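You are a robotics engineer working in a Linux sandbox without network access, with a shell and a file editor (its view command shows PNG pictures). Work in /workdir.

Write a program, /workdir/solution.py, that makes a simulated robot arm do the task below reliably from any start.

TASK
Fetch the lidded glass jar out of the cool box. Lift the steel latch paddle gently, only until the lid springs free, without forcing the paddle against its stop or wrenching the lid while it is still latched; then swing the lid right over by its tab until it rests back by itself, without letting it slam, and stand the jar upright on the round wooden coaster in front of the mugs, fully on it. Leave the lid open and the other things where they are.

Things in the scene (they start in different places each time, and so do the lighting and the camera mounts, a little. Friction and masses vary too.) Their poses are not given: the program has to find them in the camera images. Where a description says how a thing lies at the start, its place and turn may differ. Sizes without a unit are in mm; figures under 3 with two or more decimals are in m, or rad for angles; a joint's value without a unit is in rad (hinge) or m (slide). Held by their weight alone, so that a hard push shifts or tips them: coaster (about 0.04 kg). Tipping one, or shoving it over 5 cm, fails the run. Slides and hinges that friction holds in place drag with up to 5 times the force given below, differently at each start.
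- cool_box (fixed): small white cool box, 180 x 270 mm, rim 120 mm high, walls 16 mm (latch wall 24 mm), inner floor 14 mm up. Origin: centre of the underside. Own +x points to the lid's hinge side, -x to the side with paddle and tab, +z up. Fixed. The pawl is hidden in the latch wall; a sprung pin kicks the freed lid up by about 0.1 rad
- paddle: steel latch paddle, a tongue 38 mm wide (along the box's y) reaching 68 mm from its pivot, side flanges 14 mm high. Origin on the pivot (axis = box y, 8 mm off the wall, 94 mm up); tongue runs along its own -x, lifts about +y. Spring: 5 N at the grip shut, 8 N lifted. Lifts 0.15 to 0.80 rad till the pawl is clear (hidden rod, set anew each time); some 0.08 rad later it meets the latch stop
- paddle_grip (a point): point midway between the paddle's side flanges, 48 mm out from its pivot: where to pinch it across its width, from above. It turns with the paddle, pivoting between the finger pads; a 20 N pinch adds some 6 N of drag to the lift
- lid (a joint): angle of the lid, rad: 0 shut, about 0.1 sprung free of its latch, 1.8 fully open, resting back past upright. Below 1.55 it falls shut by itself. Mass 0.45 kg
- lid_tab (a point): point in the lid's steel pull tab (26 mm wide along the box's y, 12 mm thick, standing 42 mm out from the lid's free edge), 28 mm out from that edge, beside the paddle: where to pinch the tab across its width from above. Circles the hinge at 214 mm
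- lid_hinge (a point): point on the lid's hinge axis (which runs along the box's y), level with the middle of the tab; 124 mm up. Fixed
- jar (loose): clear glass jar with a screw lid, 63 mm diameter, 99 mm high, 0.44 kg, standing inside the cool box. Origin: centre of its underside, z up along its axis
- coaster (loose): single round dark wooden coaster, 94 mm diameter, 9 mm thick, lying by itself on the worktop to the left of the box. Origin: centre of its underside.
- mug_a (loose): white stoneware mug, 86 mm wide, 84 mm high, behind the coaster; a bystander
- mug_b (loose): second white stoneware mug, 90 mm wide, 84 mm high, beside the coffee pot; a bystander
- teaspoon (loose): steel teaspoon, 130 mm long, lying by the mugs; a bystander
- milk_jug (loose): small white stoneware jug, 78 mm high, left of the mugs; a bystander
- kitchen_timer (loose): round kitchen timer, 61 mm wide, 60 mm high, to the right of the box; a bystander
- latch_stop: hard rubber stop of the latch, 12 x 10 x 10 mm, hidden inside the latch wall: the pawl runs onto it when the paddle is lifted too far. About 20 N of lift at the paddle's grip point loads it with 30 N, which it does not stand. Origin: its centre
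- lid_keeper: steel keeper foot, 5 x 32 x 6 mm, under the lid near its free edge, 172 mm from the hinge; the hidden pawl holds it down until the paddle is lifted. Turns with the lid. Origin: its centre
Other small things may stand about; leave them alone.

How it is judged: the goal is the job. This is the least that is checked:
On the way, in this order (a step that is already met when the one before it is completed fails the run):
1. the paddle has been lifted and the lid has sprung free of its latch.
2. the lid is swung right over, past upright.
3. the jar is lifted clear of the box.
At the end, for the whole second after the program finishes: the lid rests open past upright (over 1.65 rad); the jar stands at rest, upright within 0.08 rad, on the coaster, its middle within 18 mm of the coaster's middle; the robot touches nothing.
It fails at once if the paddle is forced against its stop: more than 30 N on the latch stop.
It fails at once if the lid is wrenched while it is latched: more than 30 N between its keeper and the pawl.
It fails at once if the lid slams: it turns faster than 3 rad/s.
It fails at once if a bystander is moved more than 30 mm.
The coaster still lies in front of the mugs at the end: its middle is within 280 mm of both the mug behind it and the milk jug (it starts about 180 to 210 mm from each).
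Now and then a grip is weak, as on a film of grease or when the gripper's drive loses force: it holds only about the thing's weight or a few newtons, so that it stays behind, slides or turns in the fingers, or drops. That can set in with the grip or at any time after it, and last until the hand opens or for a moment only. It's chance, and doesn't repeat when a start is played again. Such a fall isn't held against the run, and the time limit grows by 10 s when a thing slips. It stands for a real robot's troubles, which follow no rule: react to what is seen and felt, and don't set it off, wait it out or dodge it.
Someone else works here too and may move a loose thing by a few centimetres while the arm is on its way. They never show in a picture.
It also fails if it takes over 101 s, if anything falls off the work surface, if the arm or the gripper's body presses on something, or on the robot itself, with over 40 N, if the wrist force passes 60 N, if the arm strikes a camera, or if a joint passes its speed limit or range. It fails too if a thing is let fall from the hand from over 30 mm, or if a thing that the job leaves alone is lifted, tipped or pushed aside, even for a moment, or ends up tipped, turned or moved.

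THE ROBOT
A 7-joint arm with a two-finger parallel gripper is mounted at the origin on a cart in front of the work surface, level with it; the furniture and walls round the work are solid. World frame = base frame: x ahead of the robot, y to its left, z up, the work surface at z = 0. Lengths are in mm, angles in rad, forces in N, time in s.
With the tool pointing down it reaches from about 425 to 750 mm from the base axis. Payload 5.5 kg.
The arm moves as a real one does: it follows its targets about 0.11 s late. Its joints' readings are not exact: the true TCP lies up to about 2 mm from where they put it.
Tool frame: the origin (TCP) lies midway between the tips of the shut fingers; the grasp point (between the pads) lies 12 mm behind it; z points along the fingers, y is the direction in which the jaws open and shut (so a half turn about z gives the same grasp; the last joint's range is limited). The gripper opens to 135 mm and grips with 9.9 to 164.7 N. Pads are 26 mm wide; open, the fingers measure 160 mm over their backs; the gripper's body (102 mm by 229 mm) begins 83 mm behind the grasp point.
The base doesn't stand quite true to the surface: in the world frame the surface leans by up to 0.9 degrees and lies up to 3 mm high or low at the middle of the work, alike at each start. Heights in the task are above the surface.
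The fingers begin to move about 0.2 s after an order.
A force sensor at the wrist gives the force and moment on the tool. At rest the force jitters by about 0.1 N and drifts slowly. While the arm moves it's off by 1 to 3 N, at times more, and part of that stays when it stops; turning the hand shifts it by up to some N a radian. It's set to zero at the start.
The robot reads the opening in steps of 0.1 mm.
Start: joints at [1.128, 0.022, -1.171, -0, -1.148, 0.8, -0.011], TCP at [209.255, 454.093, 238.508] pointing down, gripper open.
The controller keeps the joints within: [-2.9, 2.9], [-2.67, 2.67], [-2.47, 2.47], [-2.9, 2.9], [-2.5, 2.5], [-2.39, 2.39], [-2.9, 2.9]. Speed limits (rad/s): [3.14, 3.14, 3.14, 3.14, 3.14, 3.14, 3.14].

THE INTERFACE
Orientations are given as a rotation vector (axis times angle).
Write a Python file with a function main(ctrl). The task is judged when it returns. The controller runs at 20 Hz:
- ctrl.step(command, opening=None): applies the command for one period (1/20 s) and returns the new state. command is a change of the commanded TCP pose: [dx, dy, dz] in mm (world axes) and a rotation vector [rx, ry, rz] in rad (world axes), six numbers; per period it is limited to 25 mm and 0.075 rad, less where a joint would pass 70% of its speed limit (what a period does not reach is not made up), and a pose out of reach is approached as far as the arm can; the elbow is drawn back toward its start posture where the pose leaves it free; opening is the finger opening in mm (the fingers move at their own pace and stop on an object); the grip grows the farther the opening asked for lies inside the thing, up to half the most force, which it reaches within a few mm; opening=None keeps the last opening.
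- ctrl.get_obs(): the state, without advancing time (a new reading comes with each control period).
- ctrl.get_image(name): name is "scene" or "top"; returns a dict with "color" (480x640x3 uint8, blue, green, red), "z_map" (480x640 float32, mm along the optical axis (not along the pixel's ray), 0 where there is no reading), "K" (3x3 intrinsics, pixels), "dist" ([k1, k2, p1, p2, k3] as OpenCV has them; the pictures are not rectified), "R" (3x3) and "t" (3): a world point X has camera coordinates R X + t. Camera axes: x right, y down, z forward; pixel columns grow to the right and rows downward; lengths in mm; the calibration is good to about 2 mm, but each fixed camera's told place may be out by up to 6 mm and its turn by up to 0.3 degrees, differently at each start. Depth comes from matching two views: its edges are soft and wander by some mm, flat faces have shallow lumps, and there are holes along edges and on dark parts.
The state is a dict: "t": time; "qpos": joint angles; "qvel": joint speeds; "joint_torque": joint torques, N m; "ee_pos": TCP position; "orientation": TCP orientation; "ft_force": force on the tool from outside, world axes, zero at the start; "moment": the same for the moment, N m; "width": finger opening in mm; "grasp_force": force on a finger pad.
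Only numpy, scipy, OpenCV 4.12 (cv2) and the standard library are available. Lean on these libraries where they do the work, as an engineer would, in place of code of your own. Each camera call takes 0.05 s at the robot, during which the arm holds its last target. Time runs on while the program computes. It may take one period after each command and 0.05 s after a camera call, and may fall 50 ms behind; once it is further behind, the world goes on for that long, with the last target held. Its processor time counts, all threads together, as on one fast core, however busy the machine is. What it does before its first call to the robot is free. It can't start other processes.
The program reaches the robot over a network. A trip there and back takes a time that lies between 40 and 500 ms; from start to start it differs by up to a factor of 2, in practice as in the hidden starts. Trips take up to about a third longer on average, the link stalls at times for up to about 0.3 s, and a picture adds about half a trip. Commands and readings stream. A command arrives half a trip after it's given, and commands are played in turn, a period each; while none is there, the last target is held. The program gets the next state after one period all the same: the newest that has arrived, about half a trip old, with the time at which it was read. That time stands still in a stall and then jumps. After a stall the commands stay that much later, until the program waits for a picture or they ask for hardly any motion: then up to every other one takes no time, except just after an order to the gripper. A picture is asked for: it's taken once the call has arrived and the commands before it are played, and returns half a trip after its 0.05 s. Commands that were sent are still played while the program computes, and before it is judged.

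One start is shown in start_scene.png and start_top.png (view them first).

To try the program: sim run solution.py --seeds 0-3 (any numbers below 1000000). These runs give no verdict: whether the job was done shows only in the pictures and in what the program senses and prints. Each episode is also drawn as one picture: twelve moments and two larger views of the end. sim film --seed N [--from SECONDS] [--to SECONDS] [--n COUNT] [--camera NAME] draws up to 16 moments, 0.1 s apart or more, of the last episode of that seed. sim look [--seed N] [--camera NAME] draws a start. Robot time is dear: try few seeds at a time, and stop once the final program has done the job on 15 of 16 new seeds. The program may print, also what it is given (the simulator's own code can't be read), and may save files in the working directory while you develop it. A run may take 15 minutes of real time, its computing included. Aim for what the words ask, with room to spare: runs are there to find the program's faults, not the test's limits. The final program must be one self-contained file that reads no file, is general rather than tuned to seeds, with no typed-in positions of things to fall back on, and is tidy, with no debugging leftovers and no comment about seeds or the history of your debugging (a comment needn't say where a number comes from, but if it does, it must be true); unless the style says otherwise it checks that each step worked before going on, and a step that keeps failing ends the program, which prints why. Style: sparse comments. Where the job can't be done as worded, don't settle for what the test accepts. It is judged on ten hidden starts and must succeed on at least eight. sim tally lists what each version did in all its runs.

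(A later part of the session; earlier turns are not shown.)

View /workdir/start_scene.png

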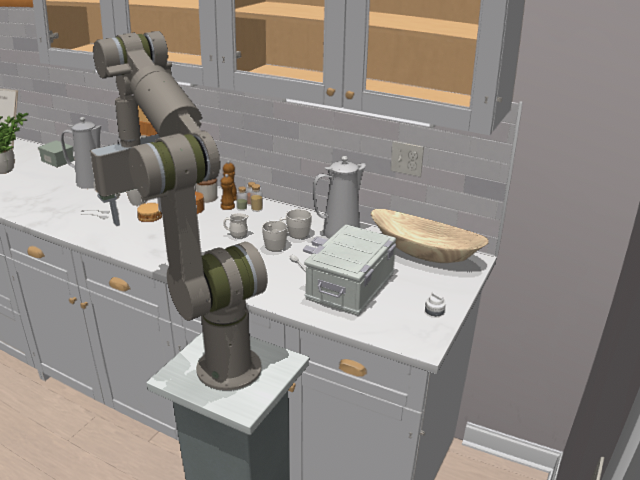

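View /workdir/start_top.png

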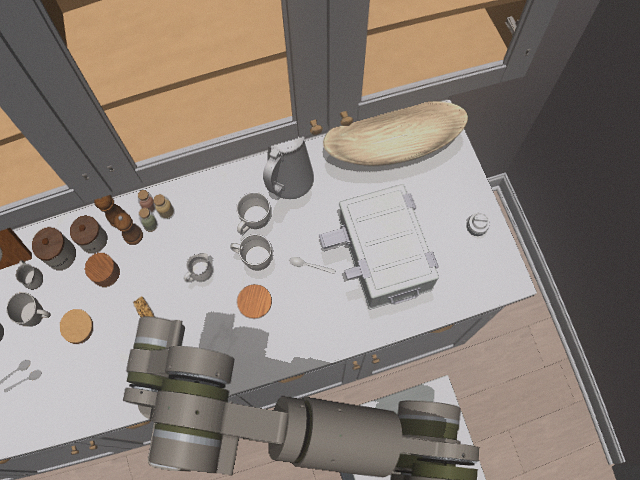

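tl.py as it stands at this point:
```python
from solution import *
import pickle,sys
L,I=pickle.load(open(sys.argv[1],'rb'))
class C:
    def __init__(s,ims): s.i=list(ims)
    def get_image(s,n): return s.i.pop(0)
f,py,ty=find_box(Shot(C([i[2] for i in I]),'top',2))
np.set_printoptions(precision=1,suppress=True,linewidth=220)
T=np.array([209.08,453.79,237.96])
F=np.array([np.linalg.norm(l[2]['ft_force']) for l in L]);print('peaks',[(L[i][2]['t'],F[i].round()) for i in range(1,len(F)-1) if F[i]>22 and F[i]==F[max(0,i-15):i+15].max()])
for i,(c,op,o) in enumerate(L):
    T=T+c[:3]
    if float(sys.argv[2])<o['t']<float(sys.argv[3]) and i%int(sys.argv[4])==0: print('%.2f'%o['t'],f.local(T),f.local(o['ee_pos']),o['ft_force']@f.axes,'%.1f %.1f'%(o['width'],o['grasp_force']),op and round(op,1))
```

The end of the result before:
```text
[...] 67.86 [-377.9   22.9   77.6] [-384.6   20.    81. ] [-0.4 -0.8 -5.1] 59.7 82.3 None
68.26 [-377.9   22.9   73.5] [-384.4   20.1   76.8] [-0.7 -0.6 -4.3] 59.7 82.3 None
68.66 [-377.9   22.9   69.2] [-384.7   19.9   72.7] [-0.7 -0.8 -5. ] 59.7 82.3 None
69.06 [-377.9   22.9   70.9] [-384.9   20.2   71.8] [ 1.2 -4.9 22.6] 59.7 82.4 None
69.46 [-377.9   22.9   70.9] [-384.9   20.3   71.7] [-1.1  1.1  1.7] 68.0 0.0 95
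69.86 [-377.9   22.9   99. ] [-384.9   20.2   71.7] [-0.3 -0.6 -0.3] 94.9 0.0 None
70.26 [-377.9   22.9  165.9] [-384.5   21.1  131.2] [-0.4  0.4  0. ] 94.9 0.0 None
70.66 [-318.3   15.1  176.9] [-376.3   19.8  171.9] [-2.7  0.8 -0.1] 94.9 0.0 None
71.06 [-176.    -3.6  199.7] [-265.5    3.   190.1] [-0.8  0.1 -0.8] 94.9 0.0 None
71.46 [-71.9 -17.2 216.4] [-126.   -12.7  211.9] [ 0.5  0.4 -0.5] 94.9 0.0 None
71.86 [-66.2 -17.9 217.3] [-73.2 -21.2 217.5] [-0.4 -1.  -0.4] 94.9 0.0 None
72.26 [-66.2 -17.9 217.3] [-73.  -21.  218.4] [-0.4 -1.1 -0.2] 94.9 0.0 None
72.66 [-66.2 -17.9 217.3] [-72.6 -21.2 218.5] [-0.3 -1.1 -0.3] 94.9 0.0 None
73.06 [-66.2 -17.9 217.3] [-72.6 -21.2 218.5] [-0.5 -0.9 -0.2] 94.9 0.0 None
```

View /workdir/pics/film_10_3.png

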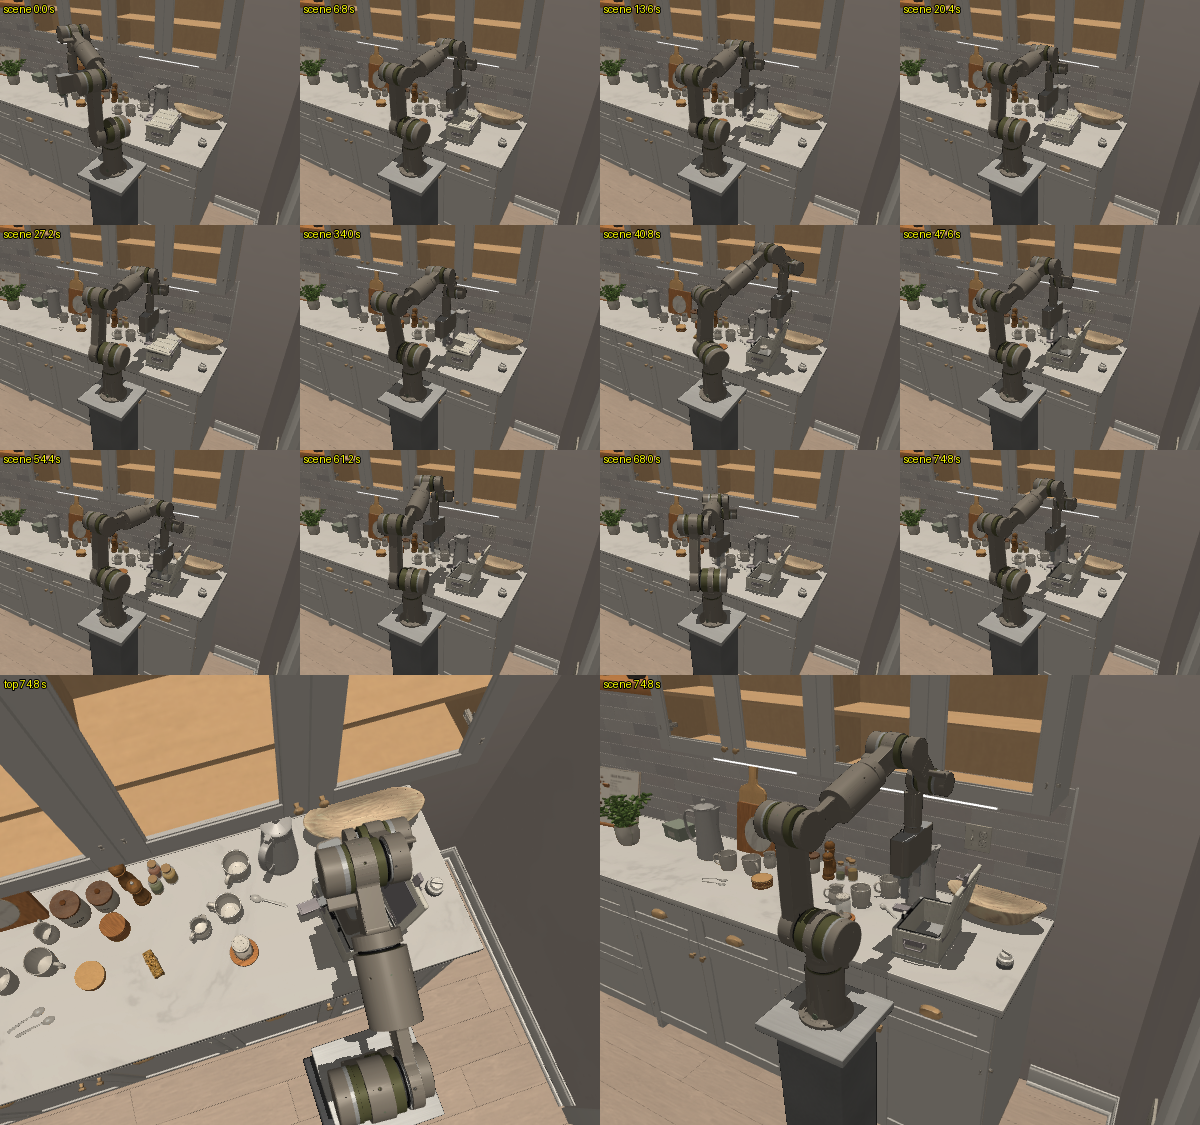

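```bash
cd /workdir; sed -i "s/o\['ft_force'\]@f.axes,/o['ft_force']@f.axes,o['moment']@f.axes*10,(o['qpos']*1000),o['joint_torque'][:5],/" tl.py; python3 tl.py d/r82340625.pk 26.3 29.2 1; sim film --seed 3 --from 26.5 --to 29 --n 6 --camera scene
```

```text
peaks [(6.5083, np.float64(24.0)), (28.2833, np.float64(48.0)), (38.0, np.float64(27.0)), (68.9083, np.float64(23.0))]
26.34 [-146.8   59.3  109.6] [-155.2   56.5  107.5] [ -9.4   4.  -12.1] [ 7.1 26.7  7.1] [   97.9   173.2 -1298.6   -10.4 -1032.7   635.4 -1550.7] [-16.9 -89.2  61.9 -12.5  -3.2] 37.9 26.5 None
26.39 [-146.5   59.3  110.3] [-155.2   56.5  107.5] [ -9.4   3.8 -12. ] [ 7.1 26.6  7.2] [   97.9   173.2 -1298.6   -10.4 -1032.7   635.4 -1550.7] [-18.1 -89.9  63.6 -12.5  -3.4] 37.9 26.5 None
26.44 [-146.5   59.3  110.3] [-155.2   56.5  107.6] [ -9.6   2.5 -12.8] [ 4.  25.7  6.5] [   97.8   173.2 -1298.4   -10.4 -1032.7   635.6 -1550.6] [-18.  -91.3  64.  -12.5  -3.6] 37.9 26.5 None
27.03 [-146.5   59.3  110.3] [-154.4   56.5  109.3] [-11.7   3.9 -11. ] [ 7.3 32.2  6.8] [   96.5   173.1 -1295.    -10.4 -1033.7   638.5 -1552.5] [-18.4 -93.2  61.4 -12.5  -3.3] 37.9 26.5 None
27.08 [-146.3   59.3  110.1] [-154.4   56.5  109.3] [-11.5   3.7 -11. ] [ 7.2 32.3  6.9] [   96.5   173.2 -1295.    -10.4 -1033.7   638.5 -1552.5] [-18.4 -93.2  61.4 -12.5  -3.3] 37.9 26.5 None
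27.13 [-147.2   59.3  108.1] [-154.4   56.5  109.3] [-11.6   3.7 -11. ] [ 7.3 32.3  7. ] [   96.5   173.2 -1295.    -10.4 -1033.7   638.5 -1552.5] [-18.4 -93.2  61.4 -12.5  -3.3] 37.9 26.5 None
27.18 [-148.1   59.3  106.1] [-154.4   56.5  109.3] [-11.7   3.9 -11.2] [ 7.2 32.3  6.9] [   96.5   173.2 -1295.    -10.4 -1033.7   638.5 -1552.5] [-19.2 -93.1  61.1 -12.5  -3.2] 37.9 26.5 None
27.23 [-149.    59.3  104.1] [-154.4   56.5  109.3] [-11.6   3.8 -11. ] [ 7.3 32.3  7. ] [   96.5   173.2 -1295.    -10.4 -1033.7   638.5 -1552.5] [-16.5 -91.   55.6 -12.5  -2.8] 37.9 26.5 None
27.28 [-149.7   59.3  102. ] [-154.4   56.5  109.3] [-11.7   3.8 -11.1] [ 7.3 32.3  6.9] [   96.5   173.2 -1295.    -10.4 -1033.7   638.5 -1552.5] [ -9.9 -86.8  44.7 -12.5  -1.5] 37.9 26.5 None
27.33 [-150.4   59.3  100. ] [-154.4   56.5  109.3] [-11.7   3.8 -11.1] [ 7.2 32.2  6.9] [   96.5   173.2 -1295.    -10.4 -1033.7   638.5 -1552.5] [ -4.1 -82.3  33.  -12.5  -0.1] 37.9 26.5 None
27.38 [-151.    59.3   97.9] [-154.4   56.5  109.2] [-12.9   5.3  -8.9] [11.5 34.7  7.3] [   96.5   173.1 -1295.2   -10.4 -1033.6   638.4 -1552.5] [  0.7 -77.7  25.7 -12.5   1.5] 37.9 26.6 None
27.43 [-151.5   59.3   95.8] [-154.6   56.4  108.6] [-20.8   7.2  -1.2] [18.4 51.7  6.6] [   96.6   173.1 -1296.4   -10.2 -1033.5   637.3 -1552.5] [  3.4 -73.1  21.1 -12.5   3.2] 37.9 26.6 None
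27.48 [-151.9   59.3   93.7] [-154.9   56.4  107.7] [-20.1   6.1   5.1] [18.4 46.2  4.3] [   97.2   173.1 -1298.4   -10.2 -1033.5   635.  -1550.9] [  1.7 -68.3  19.2 -12.5   4.8] 37.9 27.0 None
27.53 [-152.3   59.3   91.5] [-155.3   56.5  106.5] [-18.4   2.4  13. ] [13.  40.8  2.3] [   97.9   173.  -1300.8   -10.3 -1033.2   632.2 -1548.9] [  2.5 -63.4  17.  -12.5   5.3] 37.9 27.0 None
27.58 [-152.6   59.3   89.4] [-155.6   56.6  105.3] [-16.7   1.   20.2] [ 8.9 36.8  2. ] [   98.5   173.  -1303.4   -10.3 -1032.4   630.1 -1547.6] [  3.3 -58.4  14.4 -12.5   5.4] 37.9 26.9 None
27.63 [-152.7   59.3   87.3] [-156.    56.6  104. ] [-15.5  -0.7  27.2] [ 4.3 34.5  1.9] [   99.1   172.9 -1306.1   -10.4 -1031.6   627.9 -1546.7] [  3.7 -53.2  12.1 -12.5   5.8] 37.9 26.8 None
27.68 [-152.8   59.3   85.1] [-156.2   56.6  102.9] [-14.8  -2.4  33. ] [ 0.4 33.3  1.9] [   99.5   172.9 -1308.4   -10.4 -1030.9   626.  -1546. ] [  3.9 -48.9  10.4 -12.5   6.2] 37.9 26.8 None
27.73 [-152.8   59.3   85.1] [-156.5   56.7  101.4] [-14.2  -3.5  39.5] [-4.4 32.3  2.1] [  100.    172.9 -1311.6   -10.4 -1029.9   623.2 -1545.4] [  4.1 -42.6   8.1 -12.5   6.6] 37.9 26.6 None
27.78 [-152.8   59.3   85.1] [-156.6   56.7  100. ] [-13.3  -5.2  44. ] [-8.4 30.8  2.4] [  100.3   172.9 -1314.5   -10.4 -1029.1   620.9 -1545. ] [  4.4 -37.2   6.5 -12.5   6.9] 37.9 26.5 None
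27.83 [-152.8   59.3   85.1] [-156.7   56.7   98.7] [-11.   -5.6  46. ] [-10.7  26.1   3. ] [  100.4   172.9 -1317.4   -10.4 -1028.2   618.5 -1544.9] [  5.3 -34.4   7.3 -12.5   7. ] 37.9 26.3 None
27.88 [-152.8   59.3   85.1] [-156.7   56.8   97.8] [-8.6 -5.6 46.8] [-11.3  20.1   3.2] [  100.4   172.8 -1319.1   -10.5 -1027.7   617.  -1544.8] [  5.1 -34.5   7.1 -12.5   7.2] 37.9 26.3 None
27.93 [-152.8   59.3   85.1] [-156.6   56.8   97.5] [-7.3 -5.5 47. ] [-11.5  17.6   3.2] [  100.4   172.8 -1319.7   -10.5 -1027.5   616.5 -1544.8] [  5.  -34.8   6.5 -12.5   7.2] 37.9 26.3 None
27.98 [-152.8   59.3   85.1] [-156.6   56.8   97.4] [-7.  -5.8 47.1] [-11.8  16.6   3.1] [  100.4   172.8 -1320.    -10.5 -1027.5   616.3 -1544.7] [  5.  -35.    6.3 -12.5   7.3] 37.9 26.3 None
28.03 [-152.8   59.3   85.1] [-156.6   56.8   97.4] [-7.2 -6.1 47.2] [-11.9  16.4   3.2] [  100.4   172.8 -1320.    -10.5 -1027.4   616.2 -1544.7] [  4.9 -35.1   6.2 -12.5   7.3] 37.9 26.2 None
28.08 [-152.8   59.3   85.1] [-156.6   56.8   97.4] [-7.  -5.9 47.2] [-11.9  16.5   3.1] [  100.4   172.8 -1320.    -10.5 -1027.4   616.2 -1544.7] [  4.9 -35.1   6.2 -12.5   7.3] 37.9 26.3 None
28.13 [-152.8   59.3   85.1] [-156.6   56.8   97.4] [-7.1 -6.  47.3] [-12.   16.6   3.2] [  100.4   172.8 -1320.1   -10.5 -1027.4   616.2 -1544.7] [  4.9 -35.2   6.2 -12.5   7.4] 37.9 26.3 52.0
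28.18 [-152.8   59.3   85.1] [-156.6   56.8   97.4] [-7.1 -6.  47.3] [-12.1  16.5   3.1] [  100.4   172.8 -1320.1   -10.5 -1027.4   616.2 -1544.7] [  4.9 -35.2   6.2 -12.5   7.4] 37.9 26.3 52.0
28.23 [-152.8   59.3   85.1] [-156.6   56.8   97.4] [-6.9 -6.  47.3] [-12.1  16.2   3.2] [  100.4   172.8 -1320.    -10.5 -1027.4   616.2 -1544.7] [  4.9 -35.2   6.2 -12.5   7.4] 37.9 26.3 52.0
28.28 [-152.8   59.3   85.1] [-156.6   56.8   97.4] [-6.9 -5.9 47.4] [-12.2  16.5   3.3] [  100.4   172.8 -1320.1   -10.5 -1027.4   616.2 -1544.7] [  4.9 -35.2   6.2 -12.5   7.4] 37.9 26.3 52.0
28.33 [-152.8   59.3   85.1] [-156.7   56.8   97.4] [-6.9 -6.1 47.4] [-12.   16.5   3.1] [  100.4   172.8 -1320.1   -10.5 -1027.4   616.2 -1544.7] [  4.9 -35.2   6.2 -12.5   7.4] 37.9 26.3 52.0
28.38 [-152.8   59.3   85.1] [-156.6   56.7   97.3] [-0.3 -2.6 12.6] [-9.2 -0.7  0.4] [  100.4   172.9 -1320.2   -10.7 -1027.5   616.1 -1544.6] [  4.9 -35.2   7.6 -12.4   7.4] 38.2 3.2 52.0
28.43 [-152.8   59.3   85.1] [-156.2   55.7   95.6] [-1.1 -1.3 -0.6] [-1.1  1.2 -0.2] [  100.3   173.1 -1323.3   -11.4 -1027.5   614.6 -1543.6] [  4.9 -35.2  29.   -9.9   7.4] 42.3 0.0 52.0
28.48 [-152.8   59.3   85.1] [-155.7   55.1   94.5] [-0.  -1.2 -0.1] [-0.5 -0.4 -0.1] [  100.3   173.1 -1325.5   -12.2 -1027.5   613.4 -1543.5] [  6.4 -32.2  25.2  -9.2   8.3] 49.0 0.0 52.0
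28.53 [-153.    59.3   86.4] [-155.7   55.    93.6] [-0.2 -1.1 -0.5] [-0.5  0.1 -0. ] [  100.3   173.1 -1327.3   -12.3 -1027.5   611.6 -1543.5] [  9.3 -26.   25.5  -8.8   9.9] 51.0 0.0 None
28.58 [-153.4   59.3   89.6] [-155.7   55.4   92.7] [-0.4 -0.6 -1. ] [ 0.   0.1 -0. ] [  100.3   173.1 -1329.4   -12.3 -1026.5   609.4 -1543.5] [ 12.3 -19.9  26.   -8.2   8.9] 51.6 0.0 None
28.63 [-154.    59.3   94.3] [-155.7   56.    91.9] [ 0.5 -0.6 -1.3] [ 0.2 -0.7 -0.1] [  100.3   173.1 -1331.    -12.3 -1025.3   607.5 -1543.5] [ 13.8 -15.3  26.9  -7.5   8.3] 51.9 0.0 None
28.68 [-154.7   59.3   99.8] [-156.2   56.2   91.7] [-0.5 -0.7 -0.6] [-0.   0.1 -0.1] [  101.    173.1 -1331.5   -12.3 -1024.8   607.  -1543.5] [ 12.6 -14.8  30.9  -6.8   8.2] 51.9 0.0 None
28.73 [-155.4   59.3  105.6] [-156.8   56.2   91.7] [-0.1 -0.8 -0.8] [-0.4  0.1  0. ] [  102.2   173.1 -1331.6   -12.3 -1024.8   607.  -1543.5] [ 12.5 -19.1  50.   -6.2   6.4] 51.9 0.0 None
28.78 [-156.1   59.3  111.2] [-157.6   56.6   92.1] [-0.6 -2.  -2.1] [-1.6  0.1 -0.1] [  103.7   173.2 -1330.8   -12.3 -1024.8   607.  -1542.7] [ 12.4 -26.7  66.1  -5.6   3. ] 52.1 0.0 None
28.83 [-156.7   59.3  115.9] [-158.6   58.1   94.9] [-0.6 -0.5 -2.1] [0.5 0.3 0.1] [  105.4   173.1 -1325.1   -12.3 -1024.8   610.1 -1541.3] [ 12.2 -36.3  62.6  -4.9  -1.7] 52.1 0.0 None
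28.88 [-157.1   59.3  119.1] [-159.6   58.5   99.5] [-0.7  0.2 -1.3] [ 0.5  0.3 -0.1] [  107.3   173.1 -1315.9   -12.3 -1025.5   619.1 -1540.2] [ 11.9 -46.7  59.8  -4.3  -3.9] 52.1 0.0 None
28.93 [-157.2   59.3  120.3] [-160.6   57.9  104.6] [-0.4 -1.1 -0.6] [ 0.   0.4 -0.1] [  109.1   173.1 -1305.4   -12.3 -1028.4   629.3 -1539. ] [ 11.7 -56.9  58.2  -3.7  -2.7] 52.1 0.0 None
picture: /workdir/pics/part_0_3.png
```

View /workdir/pics/part_0_3.png

```bash
cd /workdir; python3 tl.py d/r82340625.pk 36.5 38.2 2;  python3 tl.py d/r669118489.pk 23.6 26.5 2
```

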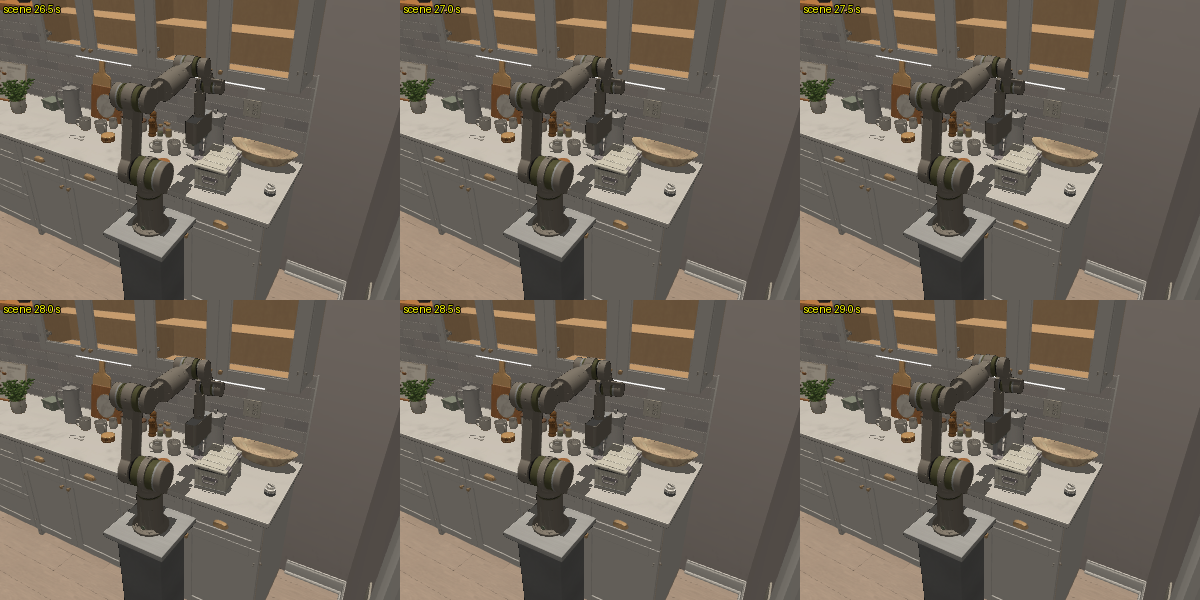

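```text
peaks [(6.5083, np.float64(24.0)), (28.2833, np.float64(48.0)), (38.0, np.float64(27.0)), (68.9083, np.float64(23.0))]
36.55 [-123.9  -56.2  126.3] [-130.4  -59.7  127.4] [ 0.6 -7.2 -2.8] [-16.3  -1.2   1.7] [   47.8  -158.7 -1569.8   -10.2 -1179.2   548.2 -1602.6] [-12.8 -66.2  28.1   5.5   3.4] 25.9 24.8 25.3
36.65 [-123.9  -56.3  126.3] [-130.4  -59.7  127.5] [ 0.7 -7.7 -3.5] [-17.5  -1.4   1.6] [   47.8  -158.8 -1569.8   -10.2 -1179.2   548.2 -1602.6] [-12.8 -66.8  27.5   5.5   3.3] 25.9 24.8 25.3
36.75 [-123.8  -56.4  127.2] [-130.4  -59.6  127.6] [ 1.  -8.3 -3.4] [-19.4  -1.8   1.7] [   47.8  -159.1 -1569.8   -10.2 -1179.2   548.2 -1602.6] [-12.9 -66.8  26.7   5.5   3.2] 25.9 24.9 None
36.85 [-123.7  -56.5  129.5] [-130.4  -59.7  127.6] [ 1.2 -5.3 -3.4] [-11.8  -2.6   1.8] [   47.8  -159.4 -1570.2   -10.2 -1179.2   548.1 -1602.6] [-13.1 -66.4  28.8   5.5   2.9] 25.9 24.8 None
36.95 [-123.4  -56.6  133. ] [-130.4  -59.7  127.7] [-2.5 -6.4 -3.6] [-15.1   6.1   1.9] [   47.6  -159.9 -1570.2   -10.1 -1179.2   548.2 -1602.6] [-11.9 -66.7  37.3   5.5   1.7] 25.9 24.9 None
37.05 [-122.9  -56.7  137.8] [-130.4  -59.7  128. ] [-5.2 -6.2 -2.6] [-15.5  13.1   2.1] [   47.4  -160.4 -1570.2   -10.1 -1179.4   548.2 -1602.6] [-13.6 -66.3  54.8   5.5   0.4] 25.9 24.7 None
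37.15 [-122.2  -56.8  143.9] [-130.3  -59.5  129.1] [-2.8 -6.  -1.6] [-17.2   8.2   2.2] [   46.9  -160.9 -1568.1    -9.7 -1180.7   548.5 -1602.6] [-12.5 -66.7  62.9   4.4   0.3] 25.9 24.9 None
37.25 [-121.1  -56.9  151.2] [-129.9  -59.5  133.4] [-2.8 -4.1 -2.9] [-11.4   8.2   3. ] [   46.   -161.6 -1559.7    -9.6 -1183.1   555.3 -1602.7] [-12.5 -67.2  62.8   4.4  -0.4] 25.9 24.9 None
37.35 [-119.5  -56.9  159.7] [-129.1  -59.6  140.3] [ 0.8 -3.2 -3.9] [-8.9 -0.3  2.3] [   44.4  -162.1 -1545.6    -9.7 -1185.9   567.3 -1604.1] [-10.9 -67.1  62.3   4.   -0.8] 25.9 24.9 None
37.45 [-117.1  -56.9  169.3] [-127.8  -59.6  148.6] [ 5.7 -3.  -5. ] [ -9.2 -11.2   2.3] [   41.9  -162.4 -1528.4    -9.8 -1189.7   581.3 -1606.8] [ -9.2 -66.9  62.4   3.6  -0.6] 25.9 24.9 None
37.55 [-113.8  -57.   180.1] [-126.1  -59.6  157.4] [ 7.3 -3.7 -6.5] [-10.7 -15.1   2.5] [   38.3  -162.4 -1509.8    -9.8 -1193.7   595.7 -1610.3] [ -8.7 -64.6  63.1   3.6  -0.2] 25.9 24.9 None
37.65 [-109.8  -57.   191.1] [-123.8  -59.6  167.1] [ 8.8 -3.8 -6.3] [-11.6 -17.6   2.3] [   33.3  -162.4 -1489.5    -9.9 -1197.8   611.5 -1615.2] [ -8.4 -57.3  63.7   3.5   0. ] 25.9 24.9 None
37.75 [-105.1  -57.1  201.9] [-120.7  -59.6  178. ] [10.3 -4.7 -8.6] [-12.2 -23.2   2.2] [   26.4  -162.5 -1466.4    -9.9 -1201.9   629.3 -1622.1] [ -7.6 -44.5  64.1   3.5   0.3] 25.9 24.8 None
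37.85 [-99.8 -57.1 212.4] [-116.6  -59.7  189.8] [ 15.3  -5.4 -10.3] [-12.8 -33.3   2. ] [   17.6  -162.4 -1441.7   -10.  -1205.8   648.2 -1630.7] [ -5.9 -26.8  64.7   3.5   0.6] 25.9 24.7 None
37.94 [-93.9 -57.2 222.5] [-112.2  -59.6  200.7] [ 19.9  -5.3 -13.8] [-13.2 -46.    1.6] [    8.   -162.4 -1418.7   -10.1 -1208.9   665.5 -1639.9] [-3.8 -6.2 66.   3.4  0.8] 25.9 24.5 None
38.05 [-87.3 -57.3 232.2] [-106.4  -59.6  212.9] [ 19.8  -4.8 -14.5] [-12.4 -44.3   0.9] [   -4.7  -160.2 -1391.3   -10.1 -1212.    685.8 -1652.3] [-4.  -7.2 66.   3.4  0.8] 25.9 24.4 None
38.15 [-80.2 -57.4 241.5] [-100.7  -59.7  223.2] [ 16.8  -4.9 -14.9] [-11.6 -37.8   0.8] [  -17.4  -156.1 -1365.9   -10.  -1214.    704.4 -1665.3] [-5.1 -7.2 65.6  3.4  0.8] 25.9 24.2 None
peaks [(24.1, np.float64(27.0))]
23.66 [-132.5   58.3  107.4] [-135.9   58.8  105. ] [-21.4   4.8  -8. ] [ 3.7 51.6  5.8] [   64.    151.6 -1324.9    -4.  -1039.4   620.5 -1455.2] [-22.9 -85.5  59.4  -6.7  -3.9] 37.9 21.6 None
23.76 [-133.4   58.3  106. ] [-135.9   58.8  105.1] [-21.9   4.9  -8.1] [ 3.9 52.   6. ] [   64.    151.6 -1324.9    -4.  -1039.4   620.5 -1455.2] [-23.1 -85.9  59.6  -6.7  -3.9] 37.9 21.6 None
23.85 [-134.9   58.3  103.1] [-135.9   58.8  105.1] [-21.7   5.   -8.2] [ 3.9 52.1  6.1] [   64.    151.6 -1324.9    -4.  -1039.4   620.5 -1455.2] [-19.1 -82.8  55.4  -6.7  -3.4] 37.9 21.6 None
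23.95 [-136.2   58.3  100.1] [-135.9   58.8  105.1] [-22.1   4.9  -8.2] [ 4.  52.1  6.1] [   64.    151.6 -1324.9    -4.  -1039.3   620.5 -1455.2] [ -8.6 -73.   40.6  -6.7  -1. ] 37.9 21.6 None
24.06 [-137.2   58.3   96.9] [-135.9   58.8  105.1] [-22.    4.8  -8.1] [ 3.9 52.2  6.1] [   64.    151.6 -1324.9    -4.  -1039.4   620.5 -1455.2] [  0.  -62.5  24.9  -6.8   2. ] 37.9 21.6 None
24.16 [-138.1   58.3   93.8] [-136.1   58.8  104.1] [-22.9   6.5   3.5] [14.1 49.5  5.3] [   64.5   151.5 -1326.9    -4.1 -1039.2   618.3 -1452.9] [  1.5 -53.   20.8  -6.8   4.8] 37.9 22.6 None
24.26 [-138.7   58.3   90.5] [-136.6   58.9  102.4] [-19.2   3.8   7.7] [11.8 37.9  3. ] [   65.4   151.5 -1330.5    -4.1 -1038.3   614.9 -1450.4] [  3.4 -44.3  19.6  -6.8   5.2] 37.9 22.7 None
24.36 [-139.2   58.3   87.3] [-137.1   58.9  100.1] [-17.1   3.1   6.4] [10.9 33.4  3. ] [   66.2   151.5 -1335.2    -4.2 -1036.9   610.9 -1449. ] [  4.1 -34.8  20.4  -6.8   5.7] 37.9 22.8 None
24.45 [-139.3   58.3   85.6] [-137.4   58.9   97.8] [-16.1   2.8   6. ] [10.  30.7  3.3] [   66.9   151.5 -1340.     -4.2 -1035.5   606.8 -1448. ] [  4.6 -26.2  21.1  -6.8   6. ] 37.9 22.8 None
24.56 [-139.3   58.3   85.6] [-137.8   58.9   95.2] [-15.8   2.5   4.3] [ 9.  29.5  3.6] [   67.4   151.5 -1345.6    -4.2 -1033.8   602.1 -1447.4] [  4.7 -19.2  23.1  -6.8   6.1] 37.9 22.8 None
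24.66 [-139.3   58.3   85.6] [-137.8   58.9   94.3] [-15.8   2.8   4.3] [ 8.9 29.6  3.7] [   67.5   151.5 -1347.5    -4.2 -1033.3   600.5 -1447.2] [  4.8 -19.7  22.4  -6.8   6.2] 37.9 22.8 None
24.75 [-139.3   58.3   85.6] [-137.8   58.9   94.2] [-16.1   2.8   4.6] [ 8.8 29.8  3.8] [   67.6   151.5 -1347.7    -4.2 -1033.2   600.3 -1447.2] [  4.7 -19.8  22.2  -6.8   6.2] 37.9 22.8 None
24.85 [-139.3   58.3   85.6] [-137.8   58.9   94.2] [-15.8   2.9   4.8] [ 8.6 29.7  3.7] [   67.6   151.5 -1347.7    -4.2 -1033.2   600.3 -1447.2] [  4.7 -19.9  22.1  -6.8   6.3] 37.9 22.8 None
24.96 [-139.3   58.3   85.6] [-137.8   58.9   94.2] [-16.1   2.8   5. ] [ 8.5 29.8  3.8] [   67.6   151.5 -1347.7    -4.2 -1033.2   600.3 -1447.2] [  4.7 -19.9  22.1  -6.8   6.3] 37.9 22.8 None
25.05 [-139.3   58.3   85.6] [-137.8   58.9   94.2] [-15.9   2.6   4.7] [ 8.6 29.7  3.7] [   67.6   151.5 -1347.7    -4.2 -1033.2   600.3 -1447.2] [  4.7 -19.9  22.1  -6.8   6.3] 37.9 22.8 None
25.15 [-139.3   58.3   85.6] [-137.8   58.9   94.1] [-15.9   2.5   4.9] [ 8.4 29.8  3.6] [   67.6   151.5 -1347.7    -4.2 -1033.2   600.3 -1447.2] [  4.7 -20.   22.1  -6.8   6.3] 37.9 22.8 None
25.26 [-139.3   58.3   85.6] [-137.8   58.9   94.1] [-15.9   2.7   4.9] [ 8.5 29.8  3.8] [   67.6   151.5 -1347.7    -4.2 -1033.2   600.3 -1447.2] [  4.7 -20.   22.1  -6.8   6.3] 37.9 22.8 None
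25.36 [-139.3   58.3   85.6] [-137.8   58.9   94.1] [-16.    2.6   4.8] [ 8.4 29.8  3.8] [   67.6   151.5 -1347.7    -4.2 -1033.2   600.3 -1447.2] [  4.7 -20.   22.1  -6.8   6.3] 37.9 22.8 None
25.46 [-139.3   58.3   85.6] [-137.8   58.9   94.1] [-15.9   2.5   4.9] [ 8.4 29.7  3.7] [   67.5   151.5 -1347.7    -4.2 -1033.2   600.3 -1447.2] [  4.7 -20.   22.1  -6.8   6.3] 37.9 22.8 None
25.55 [-139.3   58.3   85.6] [-137.8   58.9   94.1] [-16.    2.6   4.6] [ 8.4 29.8  3.8] [   67.6   151.5 -1347.7    -4.2 -1033.2   600.3 -1447.2] [  4.7 -20.   22.1  -6.8   6.3] 37.9 22.8 None
25.66 [-139.3   58.3   85.6] [-137.8   58.9   94.1] [-15.9   2.5   4.9] [ 8.4 29.8  3.7] [   67.6   151.5 -1347.7    -4.2 -1033.2   600.3 -1447.2] [  4.7 -20.   22.1  -6.8   6.3] 37.9 22.8 None
25.76 [-139.3   58.3   85.6] [-137.8   58.9   94.1] [-15.9   2.5   5. ] [ 8.4 29.8  3.7] [   67.6   151.5 -1347.7    -4.2 -1033.2   600.3 -1447.2] [  4.7 -20.   22.1  -6.8   6.3] 37.9 22.8 None
25.86 [-139.3   58.3   85.6] [-137.8   58.9   94.1] [-16.    2.5   4.8] [ 8.4 29.8  3.7] [   67.6   151.5 -1347.7    -4.2 -1033.2   600.3 -1447.2] [  4.7 -20.1  22.1  -6.8   6.3] 37.9 22.8 None
25.95 [-139.3   58.3   85.6] [-137.8   58.9   94.1] [-16.1   2.6   5.1] [ 8.2 29.8  3.7] [   67.6   151.5 -1347.7    -4.2 -1033.2   600.3 -1447.2] [  4.7 -20.1  22.1  -6.8   6.3] 37.9 22.8 54.0
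26.06 [-139.3   58.3   85.6] [-137.8   58.9   94.1] [-16.    2.8   4.9] [ 8.4 29.7  3.7] [   67.5   151.5 -1347.7    -4.2 -1033.2   600.3 -1447.2] [  4.7 -20.1  22.1  -6.8   6.3] 37.9 22.8 54.0
26.16 [-139.3   58.3   85.6] [-137.8   58.9   94.1] [-15.9   2.6   4.9] [ 8.3 29.8  3.7] [   67.6   151.5 -1347.7    -4.2 -1033.2   600.3 -1447.2] [  4.7 -20.1  22.1  -6.8   6.3] 37.9 22.8 54.0
26.25 [-139.3   58.3   85.6] [-137.6   58.4   93.7] [-3.2  1.4  0.2] [-0.8  1.3  0.2] [   67.5   151.5 -1348.5    -4.5 -1033.3   600.4 -1445.8] [  5.6 -18.6  25.2  -6.9   6.9] 43.6 0.0 54.0
26.35 [-139.3   58.3   85.6] [-137.4   57.3   92.1] [-1.3  1.3  0.6] [-0.7 -0.5  0.2] [   67.4   151.6 -1351.6    -4.5 -1033.3   599.3 -1445.1] [ 11.1 -14.8  25.1  -7.3  10. ] 52.6 0.0 54.0
26.46 [-139.8   58.3   89.1] [-137.8   58.1   89.6] [-1.9  1.7 -0.1] [0.2 0.1 0.1] [   67.8   153.2 -1355.4    -4.5 -1031.3   594.8 -1444.4] [ 12.1 -18.1  26.1  -7.8   8.4] 53.8 0.0 None
```

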